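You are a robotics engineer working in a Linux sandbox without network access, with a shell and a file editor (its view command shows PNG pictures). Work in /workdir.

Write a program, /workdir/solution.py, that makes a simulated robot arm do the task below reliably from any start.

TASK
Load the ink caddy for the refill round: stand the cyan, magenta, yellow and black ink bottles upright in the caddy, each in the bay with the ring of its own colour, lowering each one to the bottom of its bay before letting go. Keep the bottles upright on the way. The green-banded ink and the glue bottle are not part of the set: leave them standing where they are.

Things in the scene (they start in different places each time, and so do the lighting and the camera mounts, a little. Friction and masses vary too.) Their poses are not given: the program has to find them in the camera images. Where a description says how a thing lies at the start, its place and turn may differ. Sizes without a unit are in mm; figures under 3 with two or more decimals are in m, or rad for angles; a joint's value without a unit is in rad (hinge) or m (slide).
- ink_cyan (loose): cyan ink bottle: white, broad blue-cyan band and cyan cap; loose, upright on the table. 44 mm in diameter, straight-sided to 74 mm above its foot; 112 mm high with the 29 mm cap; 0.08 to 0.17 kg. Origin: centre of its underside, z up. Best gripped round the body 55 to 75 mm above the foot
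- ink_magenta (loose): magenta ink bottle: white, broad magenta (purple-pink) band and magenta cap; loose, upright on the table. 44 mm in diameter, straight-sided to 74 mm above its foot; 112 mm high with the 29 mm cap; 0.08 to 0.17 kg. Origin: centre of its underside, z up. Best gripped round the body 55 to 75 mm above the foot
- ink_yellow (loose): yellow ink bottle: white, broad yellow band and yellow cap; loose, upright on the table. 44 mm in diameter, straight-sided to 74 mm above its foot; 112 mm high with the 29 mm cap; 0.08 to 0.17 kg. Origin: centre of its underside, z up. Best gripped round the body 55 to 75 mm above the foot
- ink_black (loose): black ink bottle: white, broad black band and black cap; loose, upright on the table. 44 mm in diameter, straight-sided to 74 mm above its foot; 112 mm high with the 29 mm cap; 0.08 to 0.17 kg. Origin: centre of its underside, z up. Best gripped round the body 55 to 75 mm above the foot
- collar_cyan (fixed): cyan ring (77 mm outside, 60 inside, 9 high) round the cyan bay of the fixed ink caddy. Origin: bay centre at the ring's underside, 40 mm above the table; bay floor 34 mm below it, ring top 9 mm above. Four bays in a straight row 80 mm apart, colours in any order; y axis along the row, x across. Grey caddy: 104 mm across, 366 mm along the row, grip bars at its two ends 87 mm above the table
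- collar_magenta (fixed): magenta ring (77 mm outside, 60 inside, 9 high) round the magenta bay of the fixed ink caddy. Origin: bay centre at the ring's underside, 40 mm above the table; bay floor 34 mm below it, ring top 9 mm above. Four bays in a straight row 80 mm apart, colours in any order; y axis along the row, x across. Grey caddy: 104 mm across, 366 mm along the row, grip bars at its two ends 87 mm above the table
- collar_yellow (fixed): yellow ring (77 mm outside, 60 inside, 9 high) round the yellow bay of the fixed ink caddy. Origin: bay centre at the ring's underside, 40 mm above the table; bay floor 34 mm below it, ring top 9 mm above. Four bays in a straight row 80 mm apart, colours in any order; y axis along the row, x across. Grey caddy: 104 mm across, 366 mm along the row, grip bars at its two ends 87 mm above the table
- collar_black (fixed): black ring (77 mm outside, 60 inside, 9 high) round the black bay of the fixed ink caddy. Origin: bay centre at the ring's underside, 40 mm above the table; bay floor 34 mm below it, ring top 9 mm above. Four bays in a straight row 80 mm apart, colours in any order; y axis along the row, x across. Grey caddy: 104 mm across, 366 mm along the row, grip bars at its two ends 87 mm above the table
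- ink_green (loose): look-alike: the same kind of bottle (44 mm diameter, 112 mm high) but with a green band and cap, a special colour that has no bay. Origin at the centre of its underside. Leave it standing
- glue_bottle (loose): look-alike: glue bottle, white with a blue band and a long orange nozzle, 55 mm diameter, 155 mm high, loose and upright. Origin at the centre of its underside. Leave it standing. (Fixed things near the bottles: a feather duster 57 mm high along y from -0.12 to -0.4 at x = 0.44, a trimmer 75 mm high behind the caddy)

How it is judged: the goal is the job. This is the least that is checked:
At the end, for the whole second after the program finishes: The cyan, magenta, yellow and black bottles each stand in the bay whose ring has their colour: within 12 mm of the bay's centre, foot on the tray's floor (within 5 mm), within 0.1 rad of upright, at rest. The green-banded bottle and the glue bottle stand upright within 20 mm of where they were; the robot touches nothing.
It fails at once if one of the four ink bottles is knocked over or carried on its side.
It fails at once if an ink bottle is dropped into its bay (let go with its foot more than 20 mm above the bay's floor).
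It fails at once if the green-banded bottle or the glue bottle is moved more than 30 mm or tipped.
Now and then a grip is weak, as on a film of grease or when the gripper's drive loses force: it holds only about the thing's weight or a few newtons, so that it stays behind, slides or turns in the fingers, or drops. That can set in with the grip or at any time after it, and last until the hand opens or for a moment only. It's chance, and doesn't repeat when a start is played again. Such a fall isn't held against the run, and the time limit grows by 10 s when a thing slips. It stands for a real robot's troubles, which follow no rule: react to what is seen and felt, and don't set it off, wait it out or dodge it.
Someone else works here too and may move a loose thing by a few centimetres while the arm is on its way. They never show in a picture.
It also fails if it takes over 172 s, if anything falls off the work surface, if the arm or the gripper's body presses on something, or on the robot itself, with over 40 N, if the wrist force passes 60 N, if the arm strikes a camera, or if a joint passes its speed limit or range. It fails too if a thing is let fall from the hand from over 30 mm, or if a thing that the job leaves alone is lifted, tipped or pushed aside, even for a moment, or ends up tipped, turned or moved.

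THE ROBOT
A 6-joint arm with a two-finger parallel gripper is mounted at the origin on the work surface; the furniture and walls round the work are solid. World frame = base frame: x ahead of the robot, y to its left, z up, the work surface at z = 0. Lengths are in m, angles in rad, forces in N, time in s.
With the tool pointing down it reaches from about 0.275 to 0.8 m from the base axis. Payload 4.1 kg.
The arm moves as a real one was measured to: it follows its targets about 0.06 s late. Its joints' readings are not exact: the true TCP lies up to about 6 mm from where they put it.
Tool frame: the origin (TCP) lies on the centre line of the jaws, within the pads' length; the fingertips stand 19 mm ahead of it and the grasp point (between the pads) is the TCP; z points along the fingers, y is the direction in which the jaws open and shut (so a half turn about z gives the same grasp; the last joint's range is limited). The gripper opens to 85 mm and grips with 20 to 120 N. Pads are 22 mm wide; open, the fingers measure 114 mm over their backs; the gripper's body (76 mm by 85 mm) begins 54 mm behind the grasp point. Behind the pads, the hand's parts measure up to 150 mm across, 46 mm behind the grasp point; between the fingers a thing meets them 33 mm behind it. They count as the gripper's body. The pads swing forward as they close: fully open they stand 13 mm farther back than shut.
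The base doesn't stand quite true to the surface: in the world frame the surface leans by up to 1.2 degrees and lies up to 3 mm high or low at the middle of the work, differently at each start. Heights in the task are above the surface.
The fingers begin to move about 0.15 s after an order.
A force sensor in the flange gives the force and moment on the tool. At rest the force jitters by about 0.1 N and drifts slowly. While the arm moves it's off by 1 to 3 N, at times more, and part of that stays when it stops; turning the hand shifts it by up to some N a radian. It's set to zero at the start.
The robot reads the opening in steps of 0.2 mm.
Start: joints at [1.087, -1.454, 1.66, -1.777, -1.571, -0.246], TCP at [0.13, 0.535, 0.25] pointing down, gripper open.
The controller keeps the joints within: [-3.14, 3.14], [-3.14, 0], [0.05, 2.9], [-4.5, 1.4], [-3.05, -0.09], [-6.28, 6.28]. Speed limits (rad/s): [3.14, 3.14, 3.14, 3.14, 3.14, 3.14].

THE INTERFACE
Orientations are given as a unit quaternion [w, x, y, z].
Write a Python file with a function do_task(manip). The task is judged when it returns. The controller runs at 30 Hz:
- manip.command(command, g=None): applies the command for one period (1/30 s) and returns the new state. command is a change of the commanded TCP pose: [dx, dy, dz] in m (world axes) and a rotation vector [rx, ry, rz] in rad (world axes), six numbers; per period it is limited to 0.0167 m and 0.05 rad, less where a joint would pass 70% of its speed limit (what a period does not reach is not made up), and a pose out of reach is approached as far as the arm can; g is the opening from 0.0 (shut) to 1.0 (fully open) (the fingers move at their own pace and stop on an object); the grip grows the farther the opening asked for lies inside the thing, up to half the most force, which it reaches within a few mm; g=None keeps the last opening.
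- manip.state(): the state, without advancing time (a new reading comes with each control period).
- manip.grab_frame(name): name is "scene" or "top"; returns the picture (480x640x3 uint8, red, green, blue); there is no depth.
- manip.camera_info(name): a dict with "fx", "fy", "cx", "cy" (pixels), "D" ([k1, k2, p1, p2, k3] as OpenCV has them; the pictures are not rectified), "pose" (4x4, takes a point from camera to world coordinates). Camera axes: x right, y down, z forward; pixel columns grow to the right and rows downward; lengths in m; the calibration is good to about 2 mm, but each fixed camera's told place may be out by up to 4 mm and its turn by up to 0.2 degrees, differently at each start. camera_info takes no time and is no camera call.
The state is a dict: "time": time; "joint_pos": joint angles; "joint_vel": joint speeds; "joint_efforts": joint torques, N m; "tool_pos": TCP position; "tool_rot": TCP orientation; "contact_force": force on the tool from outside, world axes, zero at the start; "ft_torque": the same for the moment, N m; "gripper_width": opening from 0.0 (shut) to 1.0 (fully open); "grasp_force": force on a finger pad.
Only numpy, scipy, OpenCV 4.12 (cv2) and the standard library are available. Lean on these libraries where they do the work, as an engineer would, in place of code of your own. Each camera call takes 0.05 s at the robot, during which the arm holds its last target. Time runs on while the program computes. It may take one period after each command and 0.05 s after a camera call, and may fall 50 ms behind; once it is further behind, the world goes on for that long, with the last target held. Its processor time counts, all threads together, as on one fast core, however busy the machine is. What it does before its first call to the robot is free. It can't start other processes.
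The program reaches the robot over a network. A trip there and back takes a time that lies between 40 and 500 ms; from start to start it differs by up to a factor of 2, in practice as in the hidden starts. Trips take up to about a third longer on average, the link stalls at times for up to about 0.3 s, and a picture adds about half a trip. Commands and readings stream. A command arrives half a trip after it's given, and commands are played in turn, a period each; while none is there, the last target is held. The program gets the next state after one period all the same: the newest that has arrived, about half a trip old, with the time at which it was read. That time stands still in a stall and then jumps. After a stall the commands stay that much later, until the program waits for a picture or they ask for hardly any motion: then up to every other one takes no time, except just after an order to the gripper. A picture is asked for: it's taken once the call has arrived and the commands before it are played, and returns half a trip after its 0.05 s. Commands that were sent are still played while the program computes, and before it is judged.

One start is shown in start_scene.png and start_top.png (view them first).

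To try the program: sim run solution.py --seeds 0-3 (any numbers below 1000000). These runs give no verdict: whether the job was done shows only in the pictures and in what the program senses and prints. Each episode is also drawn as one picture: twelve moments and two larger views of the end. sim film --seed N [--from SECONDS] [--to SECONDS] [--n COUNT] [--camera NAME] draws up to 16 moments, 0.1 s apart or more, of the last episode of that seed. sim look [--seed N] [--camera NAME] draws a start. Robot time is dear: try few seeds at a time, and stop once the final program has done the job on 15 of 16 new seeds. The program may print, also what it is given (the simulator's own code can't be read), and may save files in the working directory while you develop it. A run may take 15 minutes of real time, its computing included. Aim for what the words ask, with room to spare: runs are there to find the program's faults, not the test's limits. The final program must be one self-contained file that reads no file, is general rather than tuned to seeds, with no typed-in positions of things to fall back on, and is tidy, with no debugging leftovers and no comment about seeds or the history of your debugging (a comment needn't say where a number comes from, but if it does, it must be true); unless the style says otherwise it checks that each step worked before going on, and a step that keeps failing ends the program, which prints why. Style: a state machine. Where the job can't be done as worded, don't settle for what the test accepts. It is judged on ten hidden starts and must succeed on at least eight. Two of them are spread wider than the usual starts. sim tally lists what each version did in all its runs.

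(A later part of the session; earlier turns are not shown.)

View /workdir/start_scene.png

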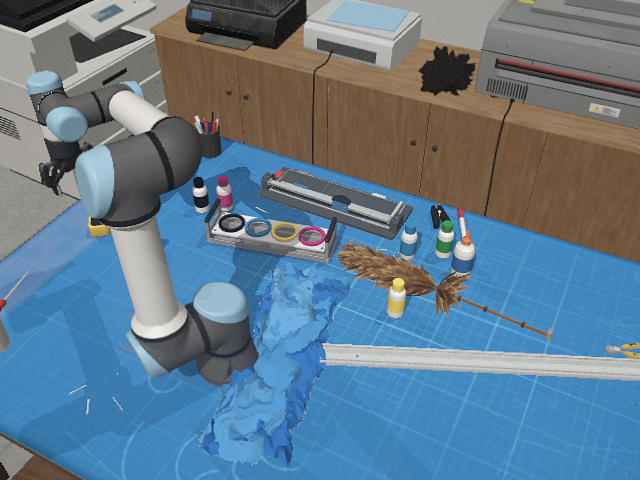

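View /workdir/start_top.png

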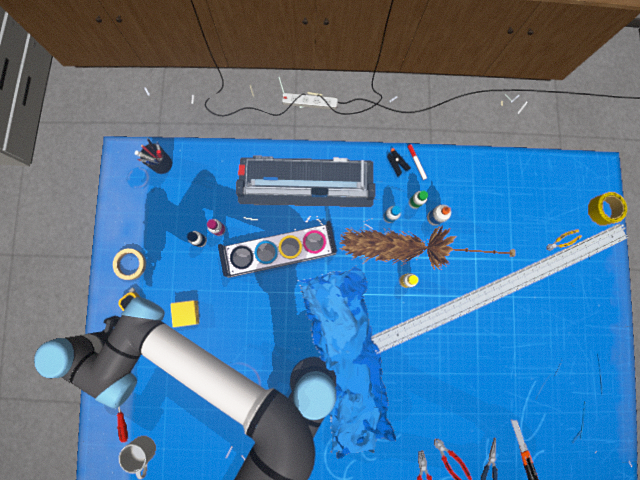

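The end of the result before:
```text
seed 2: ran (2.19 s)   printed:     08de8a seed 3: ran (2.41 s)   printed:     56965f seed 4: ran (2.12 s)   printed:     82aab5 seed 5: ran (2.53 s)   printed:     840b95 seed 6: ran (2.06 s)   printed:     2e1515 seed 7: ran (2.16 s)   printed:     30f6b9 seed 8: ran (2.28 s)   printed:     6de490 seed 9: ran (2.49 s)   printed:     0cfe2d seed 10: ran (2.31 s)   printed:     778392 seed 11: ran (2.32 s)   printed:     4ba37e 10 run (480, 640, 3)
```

```bash
cd /workdir; i=0; for h in 4428e0 8bb8ea 08de8a 56965f 82aab5 840b95 2e1515 30f6b9 6de490 0cfe2d 778392 4ba37e; do [ -f data/s_$h.pkl ] && mv data/s_$h.pkl data/seed$i.pkl; i=$((i+1)); done
cat > dev/mont.py <<'E'
import pickle,cv2,numpy as np
for cam,(x0,y0,x1,y1) in (('top',(150,150,490,320)),('scene',(160,140,500,335))):
    ims=[]
    for s in range(12):
        d=pickle.load(open(f'data/seed{s}.pkl','rb'))
        ims.append(cv2.resize(d[cam][y0:y1,x0:x1,::-1],None,fx=1.8,fy=1.8,interpolation=cv2.INTER_CUBIC))
    cv2.imwrite(f'pics/m_{cam}.png',np.vstack([np.hstack(ims[i:i+3]) for i in range(0,12,3)]))
d=pickle.load(open(f'data/seed0.pkl','rb'))
cv2.imwrite('pics/z.png',np.vstack([cv2.resize(d[c][y:y+150,180:480,::-1],None,fx=5,fy=5,interpolation=cv2.INTER_NEAREST) for c,y in(('top',160),('scene',172))]))
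print(np.std(d['top'].astype(float)-d['top2'])/2**.5)
E
python3 dev/mont.py
```

View /workdir/pics/m_top.png

View /workdir/pics/m_scene.png

View /workdir/pics/z.png

```text
3.2835528201908373
```

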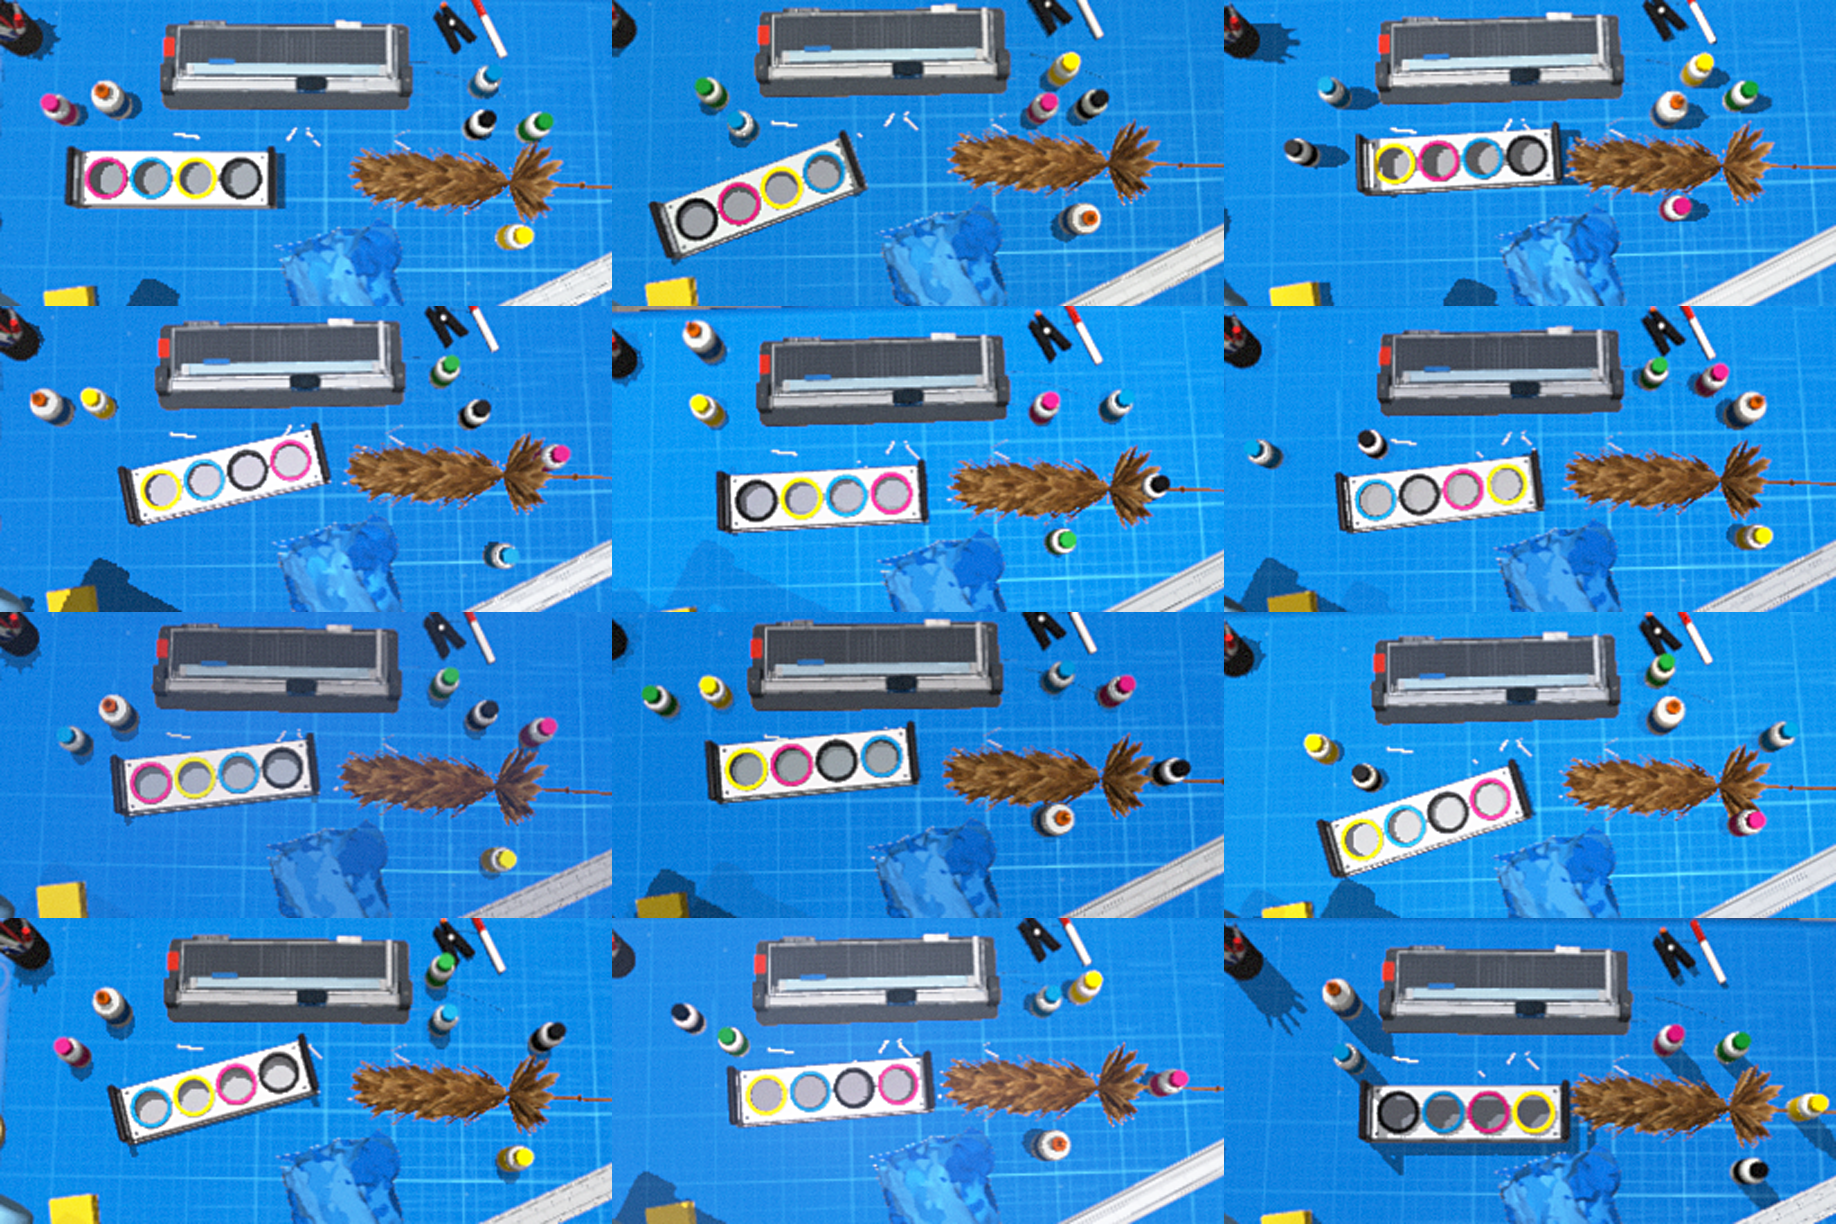

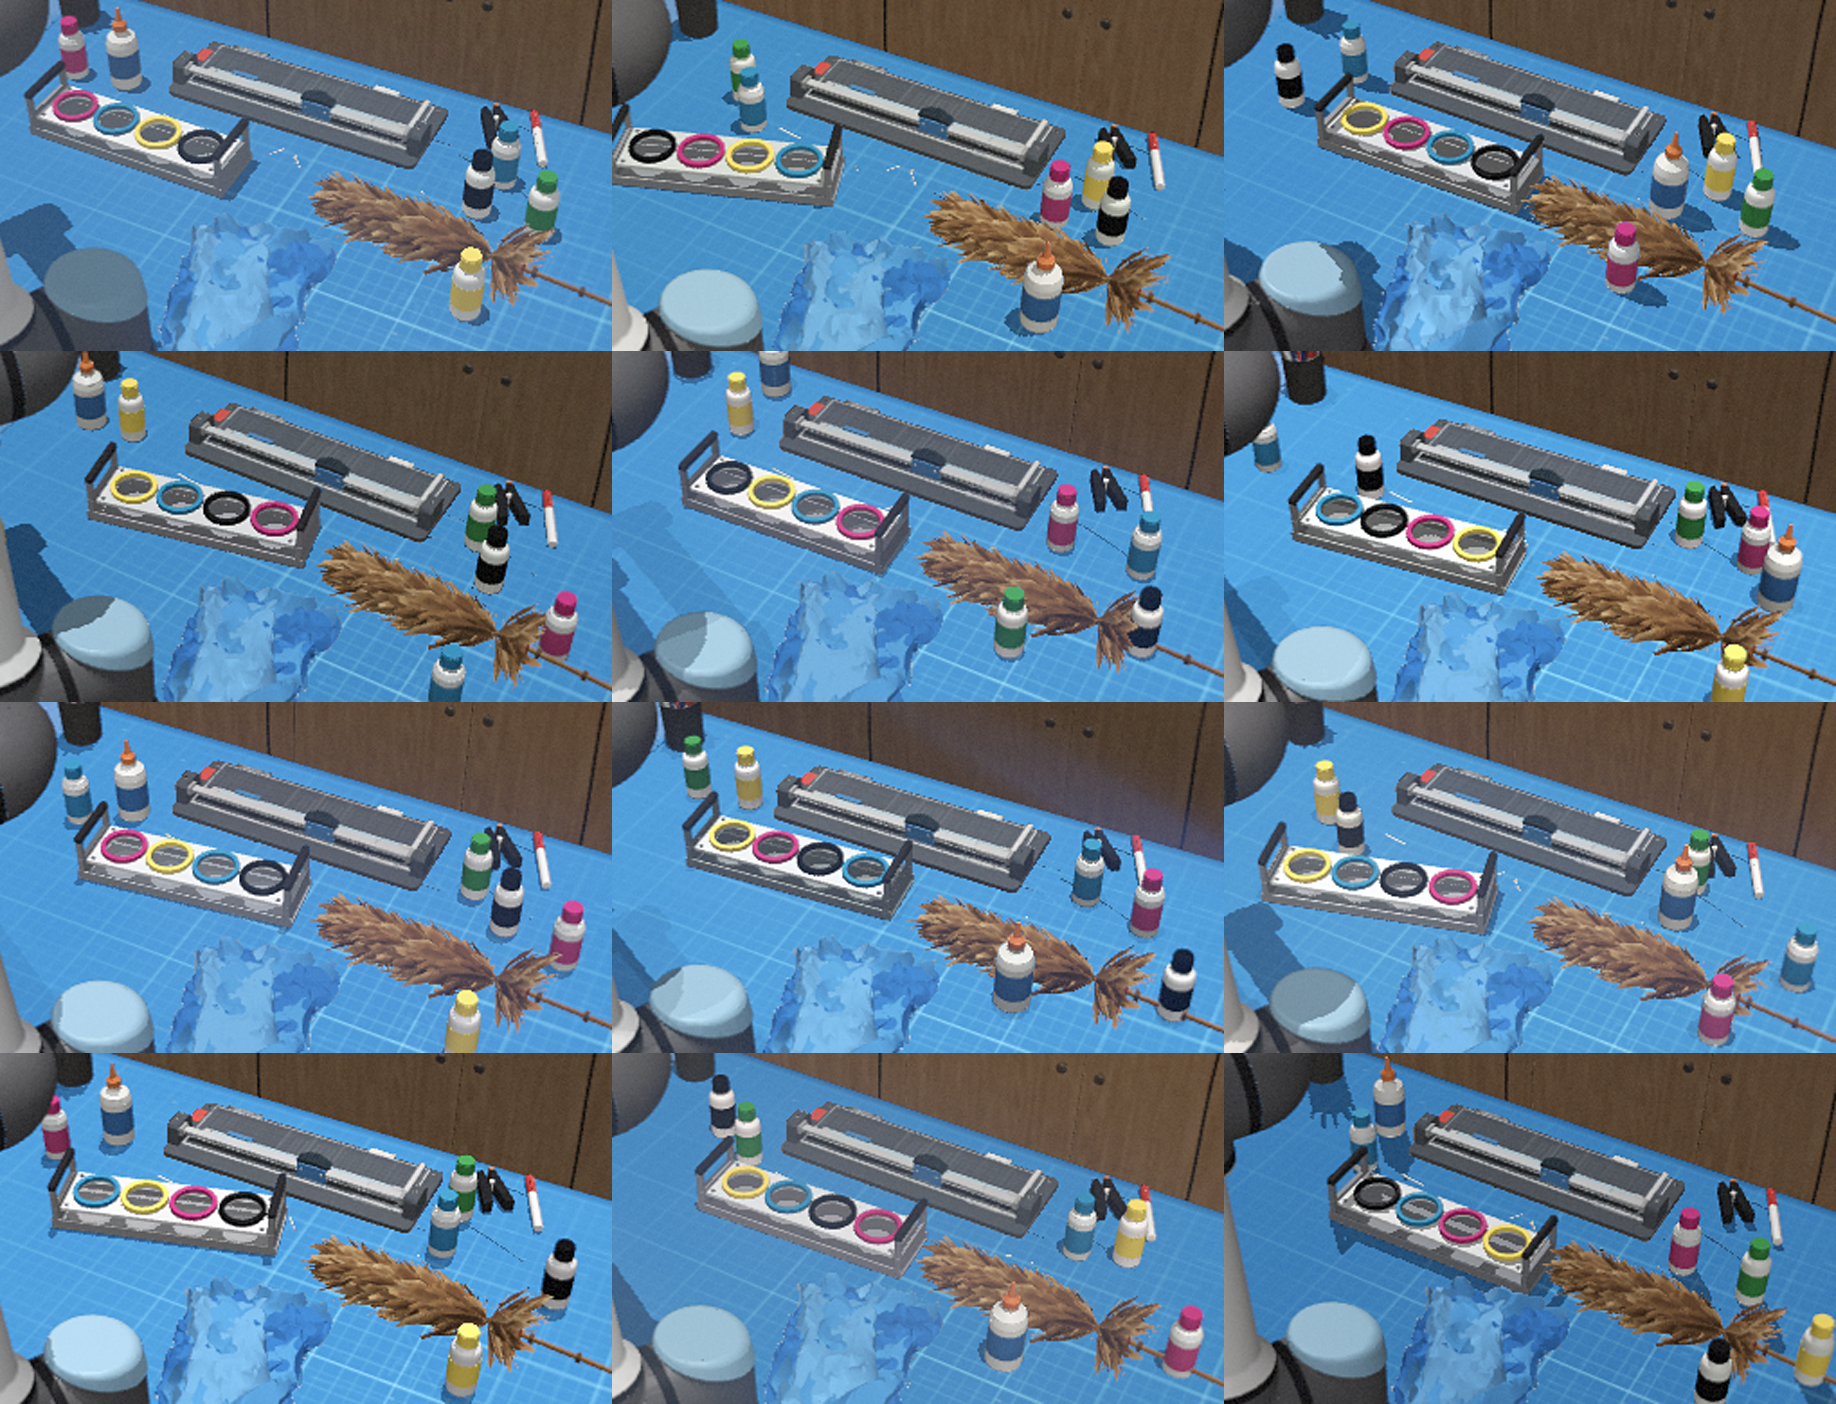

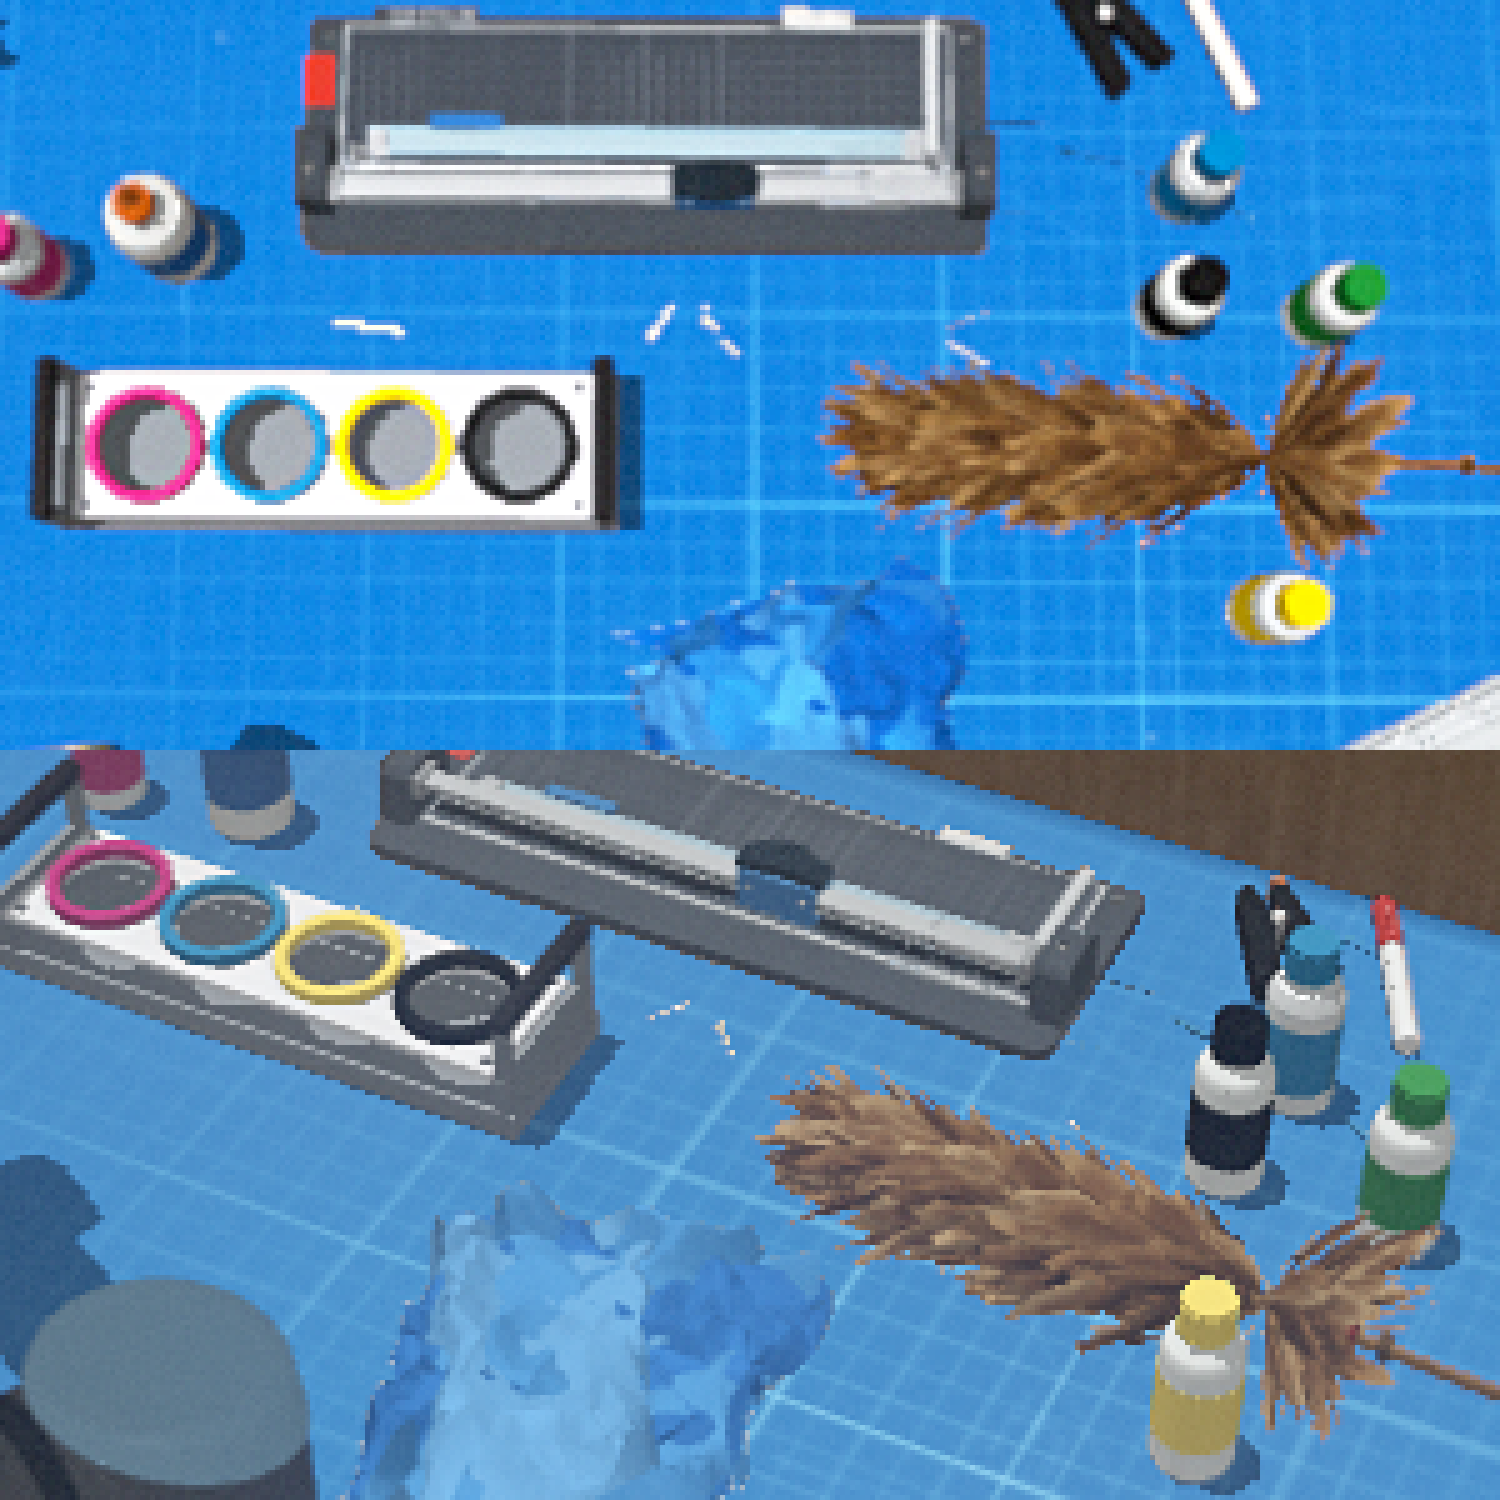

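```bash
cd /workdir; cat > dev/z.py <<'E'
import pickle,cv2,numpy as np
d=pickle.load(open(f'data/seed2.pkl','rb'));e=pickle.load(open(f'data/seed1.pkl','rb'))
a=d['scene'][205:280,390:475]; b=e['scene'][210:285,385:470];c=d['top'][165:240,380:465];f=e['top'][165:240,365:450]
cv2.imwrite('pics/z.png',cv2.resize(np.vstack([np.hstack([a,b]),np.hstack([c,f])])[...,::-1],None,fx=10,fy=10,interpolation=cv2.INTER_CUBIC))
for s in range(12):
    d=pickle.load(open(f'data/seed{s}.pkl','rb'))
    print(s,[ (np.median(d[c][160:320,180:480].reshape(-1,3),0),np.percentile(d[c][160:320,180:480].reshape(-1,3),[0.5,99],axis=0).astype(int).tolist()) for c in ('top','scene')])
E
python3 dev/z.py
```

View /workdir/pics/z.png

```text
0 [(array([ 32., 139., 230.]), [[0, 33, 18], [255, 255, 255]]), (array([ 86., 145., 190.]), [[34, 42, 52], [239, 237, 237]])]
1 [(array([ 30., 135., 222.]), [[0, 28, 10], [248, 246, 246]]), (array([ 83., 143., 194.]), [[15, 14, 14], [227, 227, 223]])]
2 [(array([ 30., 142., 232.]), [[0, 30, 14], [255, 255, 255]]), (array([ 82., 143., 182.]), [[15, 15, 14], [230, 230, 236]])]
3 [(array([ 31., 137., 230.]), [[0, 38, 21], [255, 255, 255]]), (array([ 78., 139., 182.]), [[13, 13, 12], [223, 225, 225]])]
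4 [(array([ 27., 154., 244.]), [[0, 29, 14], [255, 255, 255]]), (array([ 84., 149., 196.]), [[27, 38, 47], [244, 242, 241]])]
5 [(array([ 27., 146., 237.]), [[0, 28, 13], [255, 253, 255]]), (array([ 84., 154., 199.]), [[13, 12, 13], [255, 255, 254]])]
6 [(array([ 35., 129., 224.]), [[6, 45, 58], [239, 235, 239]]), (array([ 89., 152., 200.]), [[32, 39, 50], [246, 244, 246]])]
7 [(array([ 25., 127., 220.]), [[0, 23, 7], [251, 248, 248]]), (array([ 84., 152., 201.]), [[26, 36, 47], [246, 247, 247]])]
8 [(array([ 30., 153., 239.]), [[0, 33, 15], [255, 255, 255]]), (array([ 92., 149., 182.]), [[42, 49, 53], [253, 252, 253]])]
9 [(array([ 27., 141., 233.]), [[0, 29, 12], [255, 255, 254]]), (array([ 87., 158., 208.]), [[13, 13, 13], [254, 251, 251]])]
10 [(array([ 47., 144., 233.]), [[10, 43, 40], [255, 255, 255]]), (array([ 90., 140., 191.]), [[44, 49, 55], [229, 226, 228]])]
11 [(array([ 27., 130., 223.]), [[0, 21, 10], [249, 246, 250]]), (array([ 71., 123., 157.]), [[16, 16, 17], [220, 217, 218]])]
```

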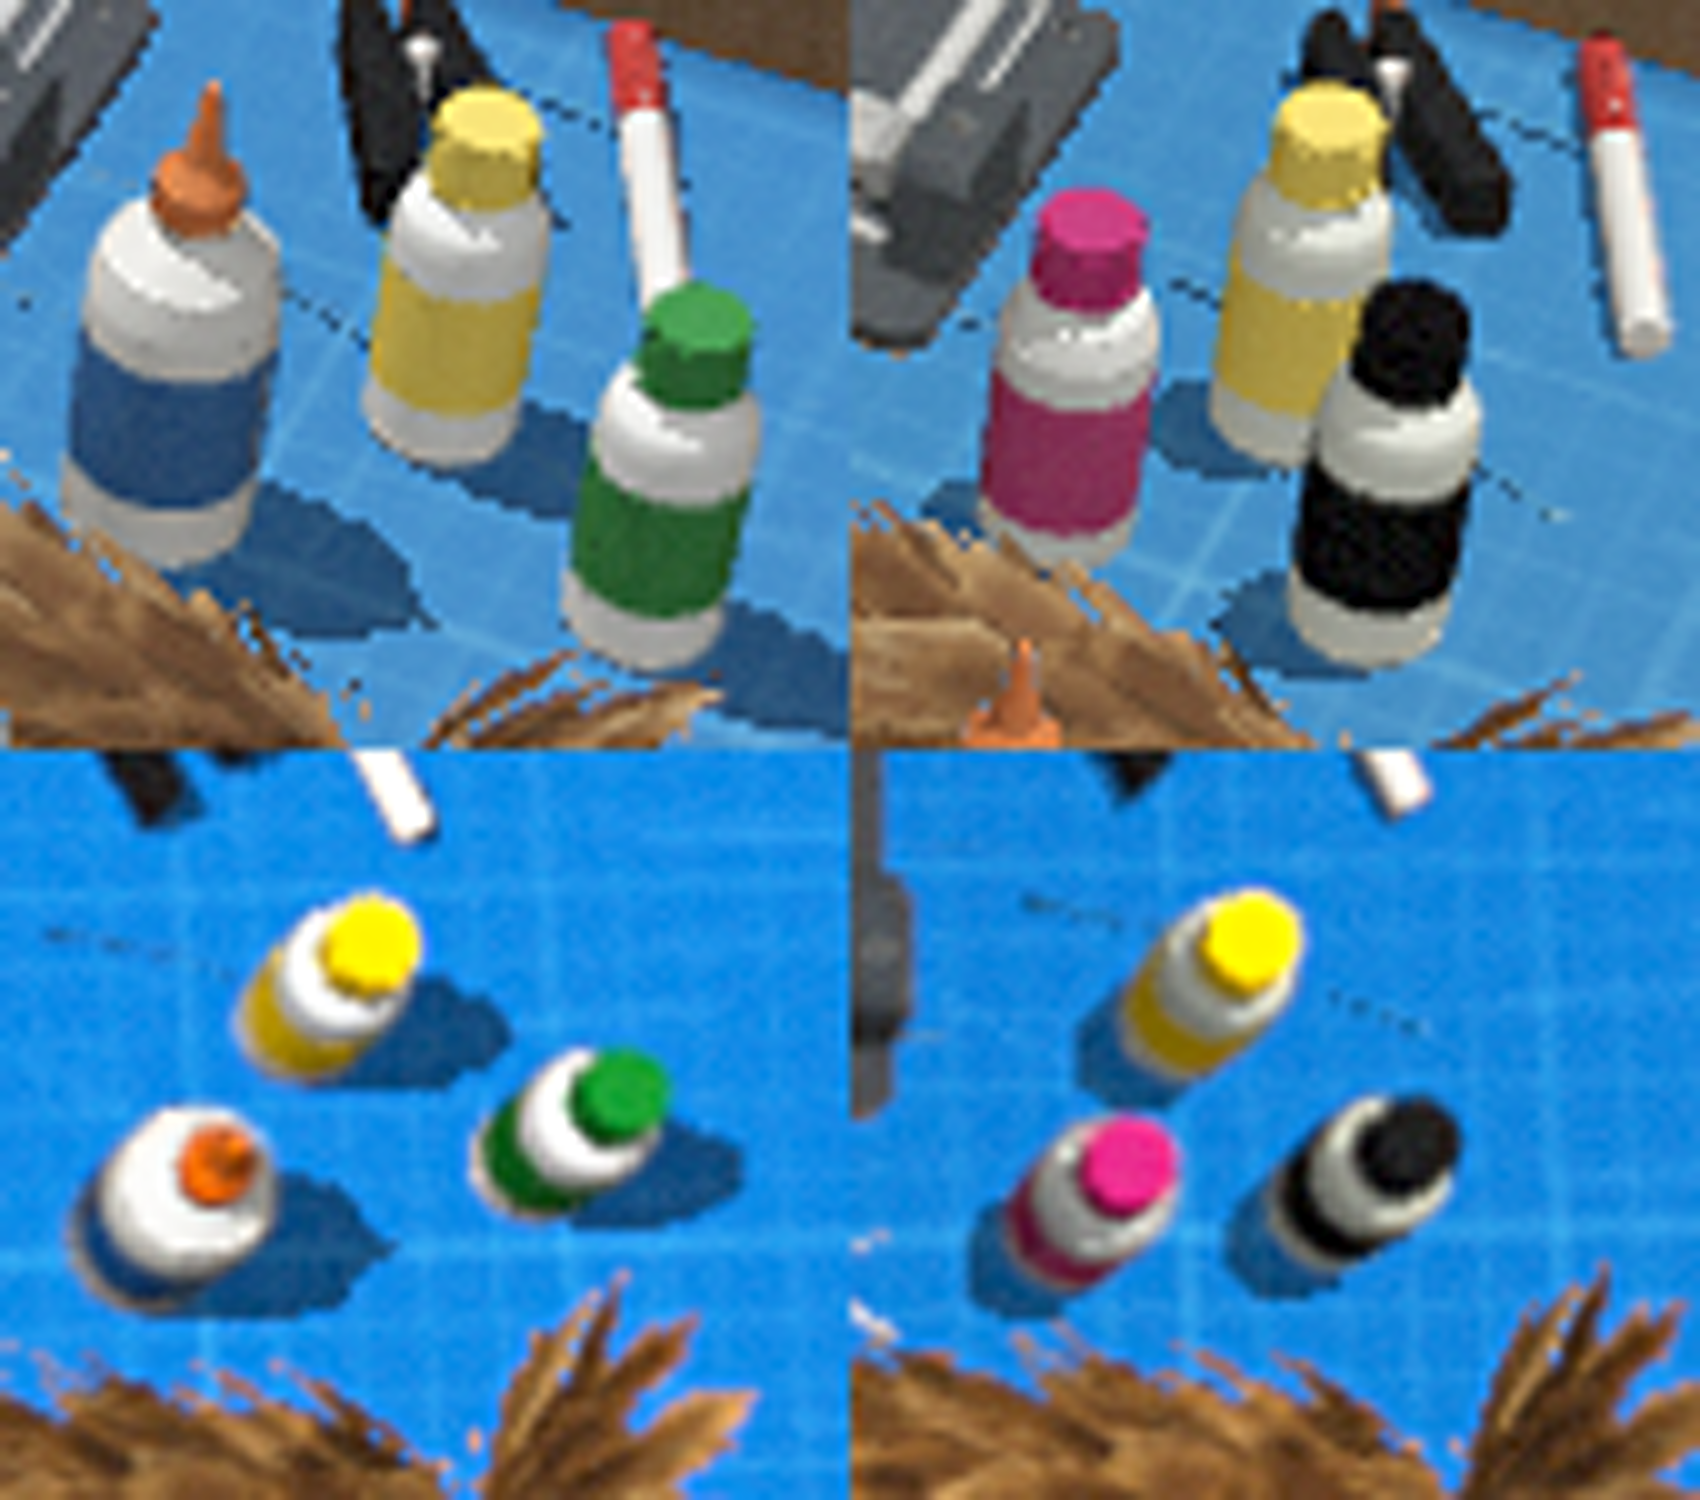

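```bash
cd /workdir; cat > dev/vis.py <<'E'
import itertools

import cv2
import numpy as np
from scipy.optimize import least_squares
from scipy.spatial.transform import Rotation

cv2.setNumThreads(1)

UP = np.array([0.0, 0.0, 1.0])
INKS = ("cyan", "magenta", "yellow", "black")
BOTTLES = INKS + ("green", "glue")

# Outlines, foot first: (height, radius, paint of the piece that ends there), in mm.
INK_OUTLINE = ((0, 21, None), (2, 22, "white"), (16, 22, "white"), (60, 22, "own"), (74, 22, "white"),
               (83, 19, "white"), (91, 12, "white"), (91, 14.5, "own"), (112, 14.5, "own"))
GLUE_OUTLINE = ((0, 26, None), (2, 27.5, "white"), (22, 27.5, "white"), (70, 27.5, "blue"), (92, 27.5, "white"),
                (103, 22, "white"), (110, 12, "white"), (110, 12, "orange"), (124, 12, "orange"),
                (126, 5, "orange"), (155, 2, "orange"))
HUES = {"magenta": (330, 22), "yellow": (53, 13), "green": (130, 32), "orange": (21, 12),
        "cyan": (197, 9), "blue": (214, 10)}
RING_OUTER, RING_INNER, RING_BOTTOM, RING_TOP = 0.0385, 0.030, 0.040, 0.049
BAY_PITCH, BAY_FLOOR = 0.080, 0.006
MARK_HEIGHT = 0.05
CIRCLE = np.array([(np.cos(a), np.sin(a)) for a in np.linspace(0, 2 * np.pi, 28, endpoint=False)])


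def unit(v):
    return v / np.linalg.norm(v)


def ramp(x, zero, one):
    return np.clip((x - zero) / (one - zero), 0, 1).astype(np.float32)


class Camera:
    """Pinhole model of a fixed camera; its pictures are rectified before use."""

    def __init__(self, info):
        self.K = np.array([[info["fx"], 0, info["cx"]], [0, info["fy"], info["cy"]], [0, 0, 1.0]])
        pose = np.asarray(info["pose"], float)
        self.R, self.pos = pose[:3, :3], pose[:3, 3]
        self.maps = cv2.initUndistortRectifyMap(self.K, np.asarray(info["D"], float), None, self.K,
                                                (640, 480), cv2.CV_32FC1)

    def project(self, points):
        p = (points - self.pos) @ self.R @ self.K.T
        return p[..., :2] / p[..., 2:]

    def ray(self, pixel):
        return unit(self.R @ np.linalg.solve(self.K, [pixel[0], pixel[1], 1.0]))


def bottle_polygons(cam, name, foot, axis=UP):
    """A bottle as the camera would see it: (paint, convex polygon), back to front."""
    outline = GLUE_OUTLINE if name == "glue" else INK_OUTLINE
    side = unit(np.cross(axis, cam.pos - foot))
    circle = CIRCLE @ np.array([side, np.cross(axis, side)])
    rims = [cam.project(foot + 1e-3 * (h * axis + r * circle)) for h, r, _ in outline]
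    pieces = [(name if paint == "own" else paint, np.vstack(rims[i:i + 2]))
              for i, (_, _, paint) in enumerate(outline[1:])]
    return pieces if axis @ (cam.pos - foot) > 0 else pieces[::-1]


class Template:
    """How much of each pixel each paint of a thing covers, at FINE times the picture's resolution."""
    FINE, DRAW, BORDER = 3, 6, 3

    def __init__(self, mark, points):
        self.mark = mark
        self.corner = np.floor(points.min(0)).astype(int) - self.BORDER
        self.size = np.ceil(points.max(0)).astype(int) + self.BORDER + 1 - self.corner
        self.masks = {}

    def fill(self, points):
        mask = np.zeros(self.size[::-1] * self.DRAW, np.uint8)
        fixed = np.round(((points - self.corner + 0.5) * self.DRAW - 0.5) * 16).astype(np.int32)
        return cv2.fillConvexPoly(mask, cv2.convexHull(fixed), 1, cv2.LINE_8, 4).view(bool)

    def cover(self, paint, scale):
        return cv2.resize(self.masks[paint].astype(np.float32), tuple(self.size * scale),
                          interpolation=cv2.INTER_AREA)

    @classmethod
    def bottle(cls, cam, name, foot, axis=UP):
        pieces = bottle_polygons(cam, name, foot, axis)
        self = cls(cam.project(foot + MARK_HEIGHT * axis), np.vstack([p for _, p in pieces]))
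        for paint, points in pieces:
            piece = self.fill(points)
            self.masks.setdefault(paint, piece)
            for other, mask in self.masks.items():
                self.masks[other] = mask | piece if other == paint else mask & ~piece
        return self

    @classmethod
    def ring(cls, cam, name, base):
        def rim(radius, height):
            return cam.project(base + np.c_[radius * CIRCLE, np.full(len(CIRCLE), height)])
        outside = np.vstack([rim(RING_OUTER, RING_BOTTOM), rim(RING_OUTER, RING_TOP)])
        self = cls(cam.project(base + MARK_HEIGHT * UP), outside)
        hole = self.fill(rim(RING_INNER, RING_BOTTOM)) & self.fill(rim(RING_INNER, RING_TOP))
        self.masks[name] = self.fill(outside) & ~hole
        return self

    def kernel(self, paint):
        """Weights that give a paint's mean inside its area less its mean just outside."""
        inside = self.cover(paint, 1)
        around = cv2.dilate(inside, np.ones((5, 5), np.uint8)) * (inside < 0.1)
        inside = inside ** 3
        return inside / (inside.sum() + 1e-6) - around / (around.sum() + 1e-6)


def window(image, corner, size):
    return cv2.getRectSubPix(image, tuple(int(s) for s in size), tuple(corner + (size - 1) / 2.0))


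def edge_field(image, soft):
    """Edge strength and direction (as a doubled angle, so that the edge's sign doesn't matter)."""
    gx, gy = (cv2.Sobel(image, cv2.CV_32F, dx, 1 - dx).reshape(image.shape[:2] + (-1,)) for dx in (1, 0))
    xx, yy, xy = (np.einsum("ijk,ijk->ij", a, b) for a, b in ((gx, gx), (gy, gy), (gx, gy)))
    strength = np.sqrt(xx + yy) + 1e-6
    return np.dstack([xx - yy, 2 * xy]) / (strength * (strength + soft))[..., None]


class View:
    """One rectified picture, with a map for each paint of how well each pixel fits it."""

    def __init__(self, cam, picture):
        self.cam = cam
        self.rgb = cv2.remap(picture, *cam.maps, cv2.INTER_CUBIC)
        hue, sat, val = cv2.split(cv2.cvtColor(self.rgb, cv2.COLOR_RGB2HSV_FULL))
        level = np.arange(256.0)
        vivid = cv2.LUT(sat, ramp(level, 50, 95)) * cv2.LUT(val, ramp(level, 45, 85))
        self.paint = {"white": cv2.LUT(sat, ramp(level, 95, 50)) * cv2.LUT(val, ramp(level, 85, 130)),
                      "black": cv2.LUT(val, ramp(level, 115, 75))}
        for name, (centre, width) in HUES.items():
            off = np.abs((level * 360 / 256 - centre + 180) % 360 - 180)
            self.paint[name] = vivid * cv2.LUT(hue, ramp(off, 1.4 * width, 0.6 * width))

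    def scores(self, template, reach, paints=None):
        """The template's fit (1 at best) for every shift of up to reach pixels."""
        fits = [cv2.matchTemplate(window(self.paint[(paints or {}).get(p, p)], template.corner - reach, template.size + 2 * reach),
                                  template.kernel(p), cv2.TM_CCORR) for p in template.masks]
        return np.prod(np.maximum(fits, 0), axis=0) ** (1 / len(fits))

    def match(self, template, reach):
        """The best fit within reach pixels: (score, pixel of the template's mark)."""
        _, score, _, at = cv2.minMaxLoc(self.scores(template, reach))
        return score, template.mark + np.array(at) - reach

    def refine(self, template):
        """The pixel of the template's mark once its edges are laid on the picture's."""
        reach, fine = 2, template.FINE
        patch = window(self.rgb, template.corner - reach, template.size + 2 * reach).astype(np.float32) / 255
        seen = edge_field(cv2.resize(patch, None, fx=fine, fy=fine, interpolation=cv2.INTER_CUBIC), 1.0)
        covers = [template.cover(p, fine) for p in template.masks]
        drawn = edge_field(cv2.GaussianBlur(np.dstack(covers + [sum(covers)]), (0, 0), 1.3), 10.0)
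        fit = cv2.matchTemplate(seen, drawn, cv2.TM_CCORR)
        _, self.q, _, (x, y) = cv2.minMaxLoc(fit[1:-1, 1:-1])
        self.q/=np.linalg.norm(drawn)
        at = np.array([x + 1.0, y + 1.0])
        for i, (a, b, c) in enumerate((fit[y + 1, x:x + 3], fit[y:y + 3, x + 1])):
            at[i] += np.clip(0.5 * (c - a) / max(2 * b - a - c, 1e-6), -1, 1)
        return template.mark + at / fine - reach


class Table:
    """The work surface: a plane that lies near z = 0."""

    def __init__(self, middle=(0, 0), height=0.0, slope=(0, 0)):
        self.normal = unit(np.array([-slope[0], -slope[1], 1.0]))
        self.origin = np.array([middle[0], middle[1], height])

    def point(self, xy):
        xy = np.asarray(xy, float)[..., :2]
        z = self.origin[2] - (xy - self.origin[:2]) @ self.normal[:2] / self.normal[2]
        return np.concatenate([xy, np.asarray(z)[..., None]], axis=-1)

    def under(self, cam, pixel, height):
        """The point of the table under what is seen at this pixel, at this height."""
        ray = cam.ray(pixel)
        along = (height - (cam.pos - self.origin) @ self.normal) / (ray @ self.normal)
        return cam.pos + along * ray - height * self.normal


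def sample(scores, cam, template, reach, points):
    shift = (cam.project(points + MARK_HEIGHT * UP) - template.mark + reach).astype(np.float32)
    return cv2.remap(scores, shift, None, cv2.INTER_LINEAR)


def search_bottles(views, table, names):
    """Where on the table within the arm's reach each bottle fits all pictures best."""
    tile, reach = 0.1, 30
    steps = np.linspace(-tile / 2, tile / 2, 41)
    grid = np.dstack(np.meshgrid(steps, steps))
    found = {name: [] for name in names}
    for centre in itertools.product(np.arange(0.15, 0.85, tile), np.arange(-0.75, 0.8, tile)):
        if not 0.22 < np.hypot(*centre) < 0.86:
            continue
        points = table.point(grid + centre)
        drawn = {}
        for name in names:
            total = 0
            for view in views:
                kind = "glue" if name == "glue" else "own"
                if (view, kind) not in drawn:
                    drawn[view, kind] = Template.bottle(view.cam, kind, table.point(centre))
                scores = cv2.dilate(view.scores(drawn[view, kind], reach, {"own": name}), np.ones((5, 5), np.uint8))
                total = total + sample(scores, view.cam, drawn[view, kind], reach, points)
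            best = np.unravel_index(total.argmax(), total.shape)
            found[name].append((total[best] / len(views), points[best]))
    return found
E
cat > dev/t1.py <<'E'
import sys,pickle,time; sys.path.insert(0,'dev')
from vis import *
np.set_printoptions(precision=3,suppress=True,linewidth=200)
out={}
for s in range(12):
    d=pickle.load(open(f'data/seed{s}.pkl','rb'))
    t=time.time()
    views=[View(Camera(d[c+'_info']),d[c]) for c in('top','scene')]
    t1=time.time();T=Table()
    f=search_bottles(views,T,BOTTLES)
    print(s,t1-t,time.time()-t1)
    for n,l in f.items():
        l.sort(key=lambda a:-a[0]); b=l[0]; sec=[a for a in l if np.linalg.norm(a[1]-b[1])>0.03][0]
        r=[]
        for v in views:
            sc,px=v.match(Template.bottle(v.cam,n,b[1]),6)
            p=T.under(v.cam,px,MARK_HEIGHT)
            px2=v.refine(Template.bottle(v.cam,n,p)); r.append((sc,T.under(v.cam,px2,MARK_HEIGHT),px2-px))
        out[s,n]=r
        print('  %-8s %.2f'%(n,b[0]),b[1][:2],'2nd %.2f'%sec[0],sec[1][:2],'sc %.2f %.2f'%(r[0][0],r[1][0]),((r[1][1]-r[0][1])*1e3)[:2].round(1),r[0][2].round(1),r[1][2].round(1))
pickle.dump(out,open('data/det.pkl','wb'))
E
python3 dev/t1.py
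```

```text
0 0.060537099838256836 0.6239016056060791
  cyan     0.74 [ 0.618 -0.328] 2nd 0.23 [0.5 0.3] sc 0.73 0.70 [-5.8 -1.7] [0.3 0.6] [-0.4 -0.1]
  magenta  0.88 [0.573 0.452] 2nd 0.23 [0.483 0.4  ] sc 0.88 0.91 [4.8 5.5] [0.4 0.3] [ 0.1 -0.4]
  yellow   0.90 [ 0.335 -0.37 ] 2nd 0.21 [0.415 0.195] sc 0.88 0.85 [-5.3 -0.6] [0.3 0.1] [0.4 0.3]
  black    0.84 [ 0.538 -0.313] 2nd 0.47 [ 0.535 -0.413] sc 0.85 0.86 [-3.6 -0.3] [0.  0.6] [0.1 0.5]
  green    0.77 [ 0.535 -0.413] 2nd 0.15 [ 0.62  -0.393] sc 0.88 0.79 [-5.3 -1.2] [-0.3  0.2] [-0.3  0.3]
  glue     0.73 [0.585 0.352] 2nd 0.10 [ 0.355 -0.2  ] sc 0.66 0.74 [4.9 5.3] [-0.1 -0.1] [-0.4  0.4]
1 0.04911231994628906 0.6149873733520508
  cyan     0.79 [0.508 0.292] 2nd 0.20 [0.6   0.342] sc 0.77 0.81 [ 5.4 -1.9] [0.1 0.3] [-0.3 -0.1]
  magenta  0.86 [ 0.535 -0.243] 2nd 0.18 [0.372 0.31 ] sc 0.85 0.92 [ 4.7 -2.8] [ 0.6 -0.1] [0.2 0. ]
  yellow   0.80 [ 0.613 -0.28 ] 2nd 0.19 [0.375 0.18 ] sc 0.84 0.79 [ 4.2 -3.1] [-0.2  0. ] [-0.5  0.2]
  black    0.82 [ 0.543 -0.335] 2nd 0.42 [0.578 0.347] sc 0.75 0.87 [ 5.8 -2.8] [0.4 0.5] [-0.3  0.7]
  green    0.61 [0.57  0.347] 2nd 0.19 [0.6  0.36] sc 0.74 0.51 [ 3.3 -3.9] [-0.3 -0.2] [0.2 0.7]
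  glue     0.61 [ 0.337 -0.3  ] 2nd 0.08 [0.753 0.182] sc 0.56 0.66 [ 8.8 -1.8] [-0.4  0.7] [0.2 0.3]
2 0.025937318801879883 0.5966506004333496
  cyan     0.68 [0.6   0.352] 2nd 0.21 [0.525 0.085] sc 0.64 0.76 [2.  9.5] [0.2 0. ] [ 0.2 -0.2]
  magenta  0.90 [ 0.357 -0.268] 2nd 0.19 [0.42  0.115] sc 0.92 0.93 [-7.2  3.7] [-0.   0.2] [ 0.5 -0. ]
  yellow   0.88 [ 0.618 -0.32 ] 2nd 0.17 [0.42  0.195] sc 0.90 0.88 [-7.5  4.6] [0.1 0.3] [-0.5  0.7]
  black    0.80 [0.485 0.412] 2nd 0.56 [ 0.56 -0.4 ] sc 0.75 0.88 [ 3.7 11.6] [0.5 0.6] [0.2 0.6]
  green    0.85 [ 0.56 -0.4 ] 2nd 0.15 [ 0.652 -0.368] sc 0.86 0.87 [-7.1  4.2] [-0.1  0.3] [ 0.3 -0.2]
  glue     0.69 [ 0.538 -0.265] 2nd 0.09 [ 0.435 -0.1  ] sc 0.61 0.78 [-5.4  4.8] [0.4 0.4] [-0.1 -0.4]
3 0.019696712493896484 0.5762550830841064
  cyan     0.78 [ 0.287 -0.35 ] 2nd 0.16 [0.46  0.215] sc 0.76 0.78 [-4.6  0.7] [-0.5  0.1] [0.1 0.6]
  magenta  0.76 [ 0.46  -0.453] 2nd 0.18 [ 0.478 -0.   ] sc 0.73 0.79 [-2.1  3.4] [ 0.4 -0.3] [ 0.4 -0.2]
  yellow   0.85 [0.583 0.372] 2nd 0.18 [0.6 0.4] sc 0.84 0.85 [2.7 4.6] [0.4 0.5] [-0.3  0.1]
  black    0.81 [ 0.545 -0.318] 2nd 0.53 [ 0.625 -0.268] sc 0.83 0.81 [1.  3.7] [-0.4  0.4] [-0.2  0.7]
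  green    0.75 [ 0.628 -0.268] 2nd 0.14 [ 0.555 -0.283] sc 0.77 0.74 [3.6 4.3] [-0.6  0. ] [0.4 0.6]
  glue     0.72 [0.57  0.452] 2nd 0.18 [0.6  0.47] sc 0.69 0.79 [3.9 5.8] [ 0.6 -0.3] [0.3 0.3]
4 0.021969079971313477 0.5830843448638916
  cyan     0.62 [ 0.583 -0.385] 2nd 0.23 [ 0.483 -0.   ] sc 0.59 0.66 [5.6 2.7] [0. 0.] [-0.4  0.1]
  magenta  0.88 [ 0.583 -0.253] 2nd 0.22 [0.408 0.025] sc 0.84 0.90 [4.2 3.3] [0.4 0.3] [-0.4  0.7]
  yellow   0.86 [0.593 0.352] 2nd 0.20 [0.41 0.17] sc 0.82 0.87 [-1.2  3.6] [-0.3  0.3] [0.1 0.1]
  black    0.67 [ 0.433 -0.43 ] 2nd 0.50 [ 0.345 -0.268] sc 0.58 0.80 [8.8 2.8] [-0.2  0.5] [-0.2  0.1]
  green    0.73 [ 0.345 -0.268] 2nd 0.11 [ 0.287 -0.283] sc 0.77 0.71 [8.  4.1] [-0.4  0.3] [-0.3  0.2]
  glue     0.60 [0.718 0.367] 2nd 0.10 [ 0.375 -0.203] sc 0.54 0.67 [-1.   4.4] [0.1 0.4] [0.5 0.2]
5 0.021783113479614258 0.607790470123291
  cyan     0.57 [0.5  0.48] 2nd 0.21 [ 0.1   -0.228] sc 0.60 0.52 [5.4 7.3] [0.9 0. ] [-0.1 -0.3]
  magenta  0.76 [ 0.613 -0.358] 2nd 0.21 [0.403 0.09 ] sc 0.72 0.78 [-2.9 -1.4] [ 0.3 -0.2] [0.2 0.6]
  yellow   0.80 [ 0.325 -0.413] 2nd 0.23 [0.41  0.007] sc 0.76 0.85 [-3.5 -2.6] [-0.8  0.6] [-0.7  0.8]
  black    0.86 [0.518 0.272] 2nd 0.59 [ 0.633 -0.253] sc 0.86 0.84 [6.1 6.3] [0.2 0.2] [-0.1 -0.2]
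  green    0.73 [ 0.633 -0.253] 2nd 0.14 [ 0.552 -0.275] sc 0.66 0.82 [ 0.6 -0.2] [-0.2  0.6] [-0.1 -0.1]
  glue     0.45 [ 0.56  -0.415] 2nd 0.07 [ 0.4  -0.17] sc 0.25 0.76 [-1.6 -2.2] [-1.9 -1.2] [-0.5 -0.2]
6 0.019074201583862305 0.6041133403778076
  cyan     0.65 [0.51  0.405] 2nd 0.18 [0.443 0.1  ] sc 0.63 0.70 [7.8 7.6] [0.3 0.3] [-0.   0.5]
  magenta  0.75 [ 0.538 -0.44 ] 2nd 0.22 [0.425 0.252] sc 0.64 0.87 [3.8 5.6] [-0.4  0.4] [0.3 0.1]
  yellow   0.84 [ 0.31  -0.363] 2nd 0.19 [0.418 0.182] sc 0.79 0.86 [6.9 7. ] [-0.6  0.2] [-0.5  0.8]
  black    0.83 [ 0.57  -0.338] 2nd 0.48 [ 0.63 -0.27] sc 0.79 0.87 [5.6 5.5] [-0.4  0.4] [0.3 0.6]
  green    0.76 [ 0.633 -0.268] 2nd 0.14 [ 0.545 -0.293] sc 0.64 0.88 [5.  5.2] [-0.2 -0.1] [-0.  0.]
  glue     0.63 [0.562 0.327] 2nd 0.14 [ 0.385 -0.213] sc 0.52 0.79 [7.8 7.7] [0.9 0.7] [ 0.2 -0. ]
7 0.018594741821289062 0.6023919582366943
  cyan     0.62 [ 0.618 -0.298] 2nd 0.22 [0.533 0.065] sc 0.64 0.63 [-7.5 -2.2] [-0.4  0.5] [-0.2 -0. ]
  magenta  0.80 [ 0.59  -0.395] 2nd 0.18 [0.443 0.167] sc 0.70 0.89 [-10.   -2.6] [-0.3  0.6] [0.  0.4]
  yellow   0.83 [0.603 0.325] 2nd 0.18 [0.518 0.29 ] sc 0.80 0.88 [3.9 2.9] [-0.3 -0.3] [-0.   0.6]
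  black    0.78 [ 0.44  -0.488] 2nd 0.54 [0.593 0.427] sc 0.74 0.80 [-11.7  -3.3] [-0.8 -0. ] [-0.4  1. ]
  green    0.67 [0.593 0.427] 2nd 0.13 [0.51 0.37] sc 0.59 0.82 [7.9 5.7] [0.6 0.1] [-0.  -0.2]
  glue     0.43 [ 0.362 -0.265] 2nd 0.14 [ 0.357 -0.3  ] sc 0.24 0.65 [-6.5 -6.3] [ 2.  -1.2] [-0.6  0.2]
8 0.017930030822753906 0.5813014507293701
  cyan     0.61 [ 0.528 -0.478] 2nd 0.24 [0.423 0.245] sc 0.60 0.62 [10.7  2.6] [-0.1  0.1] [-0.4 -0.1]
  magenta  0.88 [ 0.37 -0.4 ] 2nd 0.19 [0.418 0.035] sc 0.89 0.91 [10.5  3. ] [-0.1  0.1] [-0.1  0.6]
  yellow   0.81 [0.525 0.355] 2nd 0.18 [0.332 0.275] sc 0.83 0.80 [7.8 2.9] [-0.1 -0. ] [0.1 0.6]
  black    0.83 [0.47  0.272] 2nd 0.36 [ 0.657 -0.27 ] sc 0.84 0.86 [9.6 3.7] [-0.1 -0.1] [0.2 0. ]
  green    0.62 [ 0.657 -0.263] 2nd 0.11 [ 0.753 -0.243] sc 0.73 0.49 [10.1  2.8] [-0.1  0.7] [-0.6  0.1]
  glue     0.68 [ 0.573 -0.273] 2nd 0.13 [ 0.385 -0.198] sc 0.55 0.79 [11.5  2.9] [0.1 0.8] [-0.4  0.1]
9 0.018208026885986328 0.5984551906585693
  cyan     0.70 [ 0.575 -0.245] 2nd 0.21 [0.4  0.28] sc 0.65 0.76 [-2.6  4.5] [0.  0.1] [-0.4  0.4]
  magenta  0.77 [0.505 0.432] 2nd 0.22 [0.425 0.125] sc 0.79 0.79 [-4.7  5.6] [-0.4  0. ] [0.4 0. ]
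  yellow   0.86 [ 0.322 -0.368] 2nd 0.21 [0.408 0.2  ] sc 0.81 0.90 [0.6 5.8] [-0.5 -0.1] [0.  0.3]
  black    0.78 [ 0.55  -0.435] 2nd 0.40 [ 0.665 -0.24 ] sc 0.72 0.84 [-0.4  4.7] [ 0.1 -0.5] [ 0.1 -0. ]
  green    0.68 [ 0.67  -0.235] 2nd 0.14 [ 0.595 -0.258] sc 0.67 0.73 [-3.2  4.3] [-0.5  0. ] [-0.2  0.7]
  glue     0.63 [0.593 0.362] 2nd 0.06 [0.753 0.2  ] sc 0.44 0.77 [-3.8  5.7] [0.7 0.1] [0.1 0.5]
10 0.017863750457763672 0.6560711860656738
  cyan     0.76 [ 0.603 -0.273] 2nd 0.19 [ 0.287 -0.28 ] sc 0.74 0.80 [4.1 0.3] [0.1 0.6] [-0.3  0.2]
  magenta  0.92 [ 0.44  -0.495] 2nd 0.19 [ 0.435 -0.013] sc 0.90 0.94 [ 3.2 -0.2] [-0.   0.1] [-0.1  0.3]
  yellow   0.85 [ 0.623 -0.353] 2nd 0.20 [0.425 0.232] sc 0.86 0.81 [ 4.1 -0.4] [0.3 0.3] [0.6 0.7]
  black    0.82 [0.59  0.387] 2nd 0.30 [0.543 0.3  ] sc 0.83 0.81 [12.4  8.4] [ 0.5 -0.1] [0.5 0.1]
  green    0.82 [0.545 0.3  ] 2nd 0.13 [0.463 0.247] sc 0.87 0.85 [12.   7.3] [0.2 0. ] [ 0.3 -0.2]
  glue     0.63 [ 0.335 -0.27 ] 2nd 0.12 [ 0.4   -0.138] sc 0.68 0.64 [7.5 2.1] [-0.3  0.1] [0.3 0.1]
11 0.02075362205505371 0.5997745990753174
  cyan     0.62 [0.505 0.315] 2nd 0.22 [0.39  0.125] sc 0.70 0.59 [-5.8 -3.2] [0.4 0.3] [0.2 0.2]
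  magenta  0.90 [ 0.545 -0.25 ] 2nd 0.24 [0.39  0.047] sc 0.82 0.94 [-2.1  0.2] [-0.4  0.6] [0.  0.1]
  yellow   0.87 [ 0.43 -0.5 ] 2nd 0.26 [ 0.395 -0.033] sc 0.81 0.86 [-0.2  1.5] [-0.1  0.6] [-0.6  0.4]
  black    0.86 [ 0.312 -0.398] 2nd 0.60 [ 0.535 -0.375] sc 0.82 0.81 [0.4 0.8] [-0.7 -0.4] [ 0.4 -0.2]
  green    0.81 [ 0.538 -0.375] 2nd 0.14 [ 0.46  -0.383] sc 0.75 0.85 [1.4 1.4] [-0.3  0.7] [ 0.3 -0.3]
  glue     0.59 [0.615 0.33 ] 2nd 0.09 [0.743 0.185] sc 0.47 0.71 [-4.3 -1.5] [ 0.7 -0.2] [ 0.1 -0.2]
```

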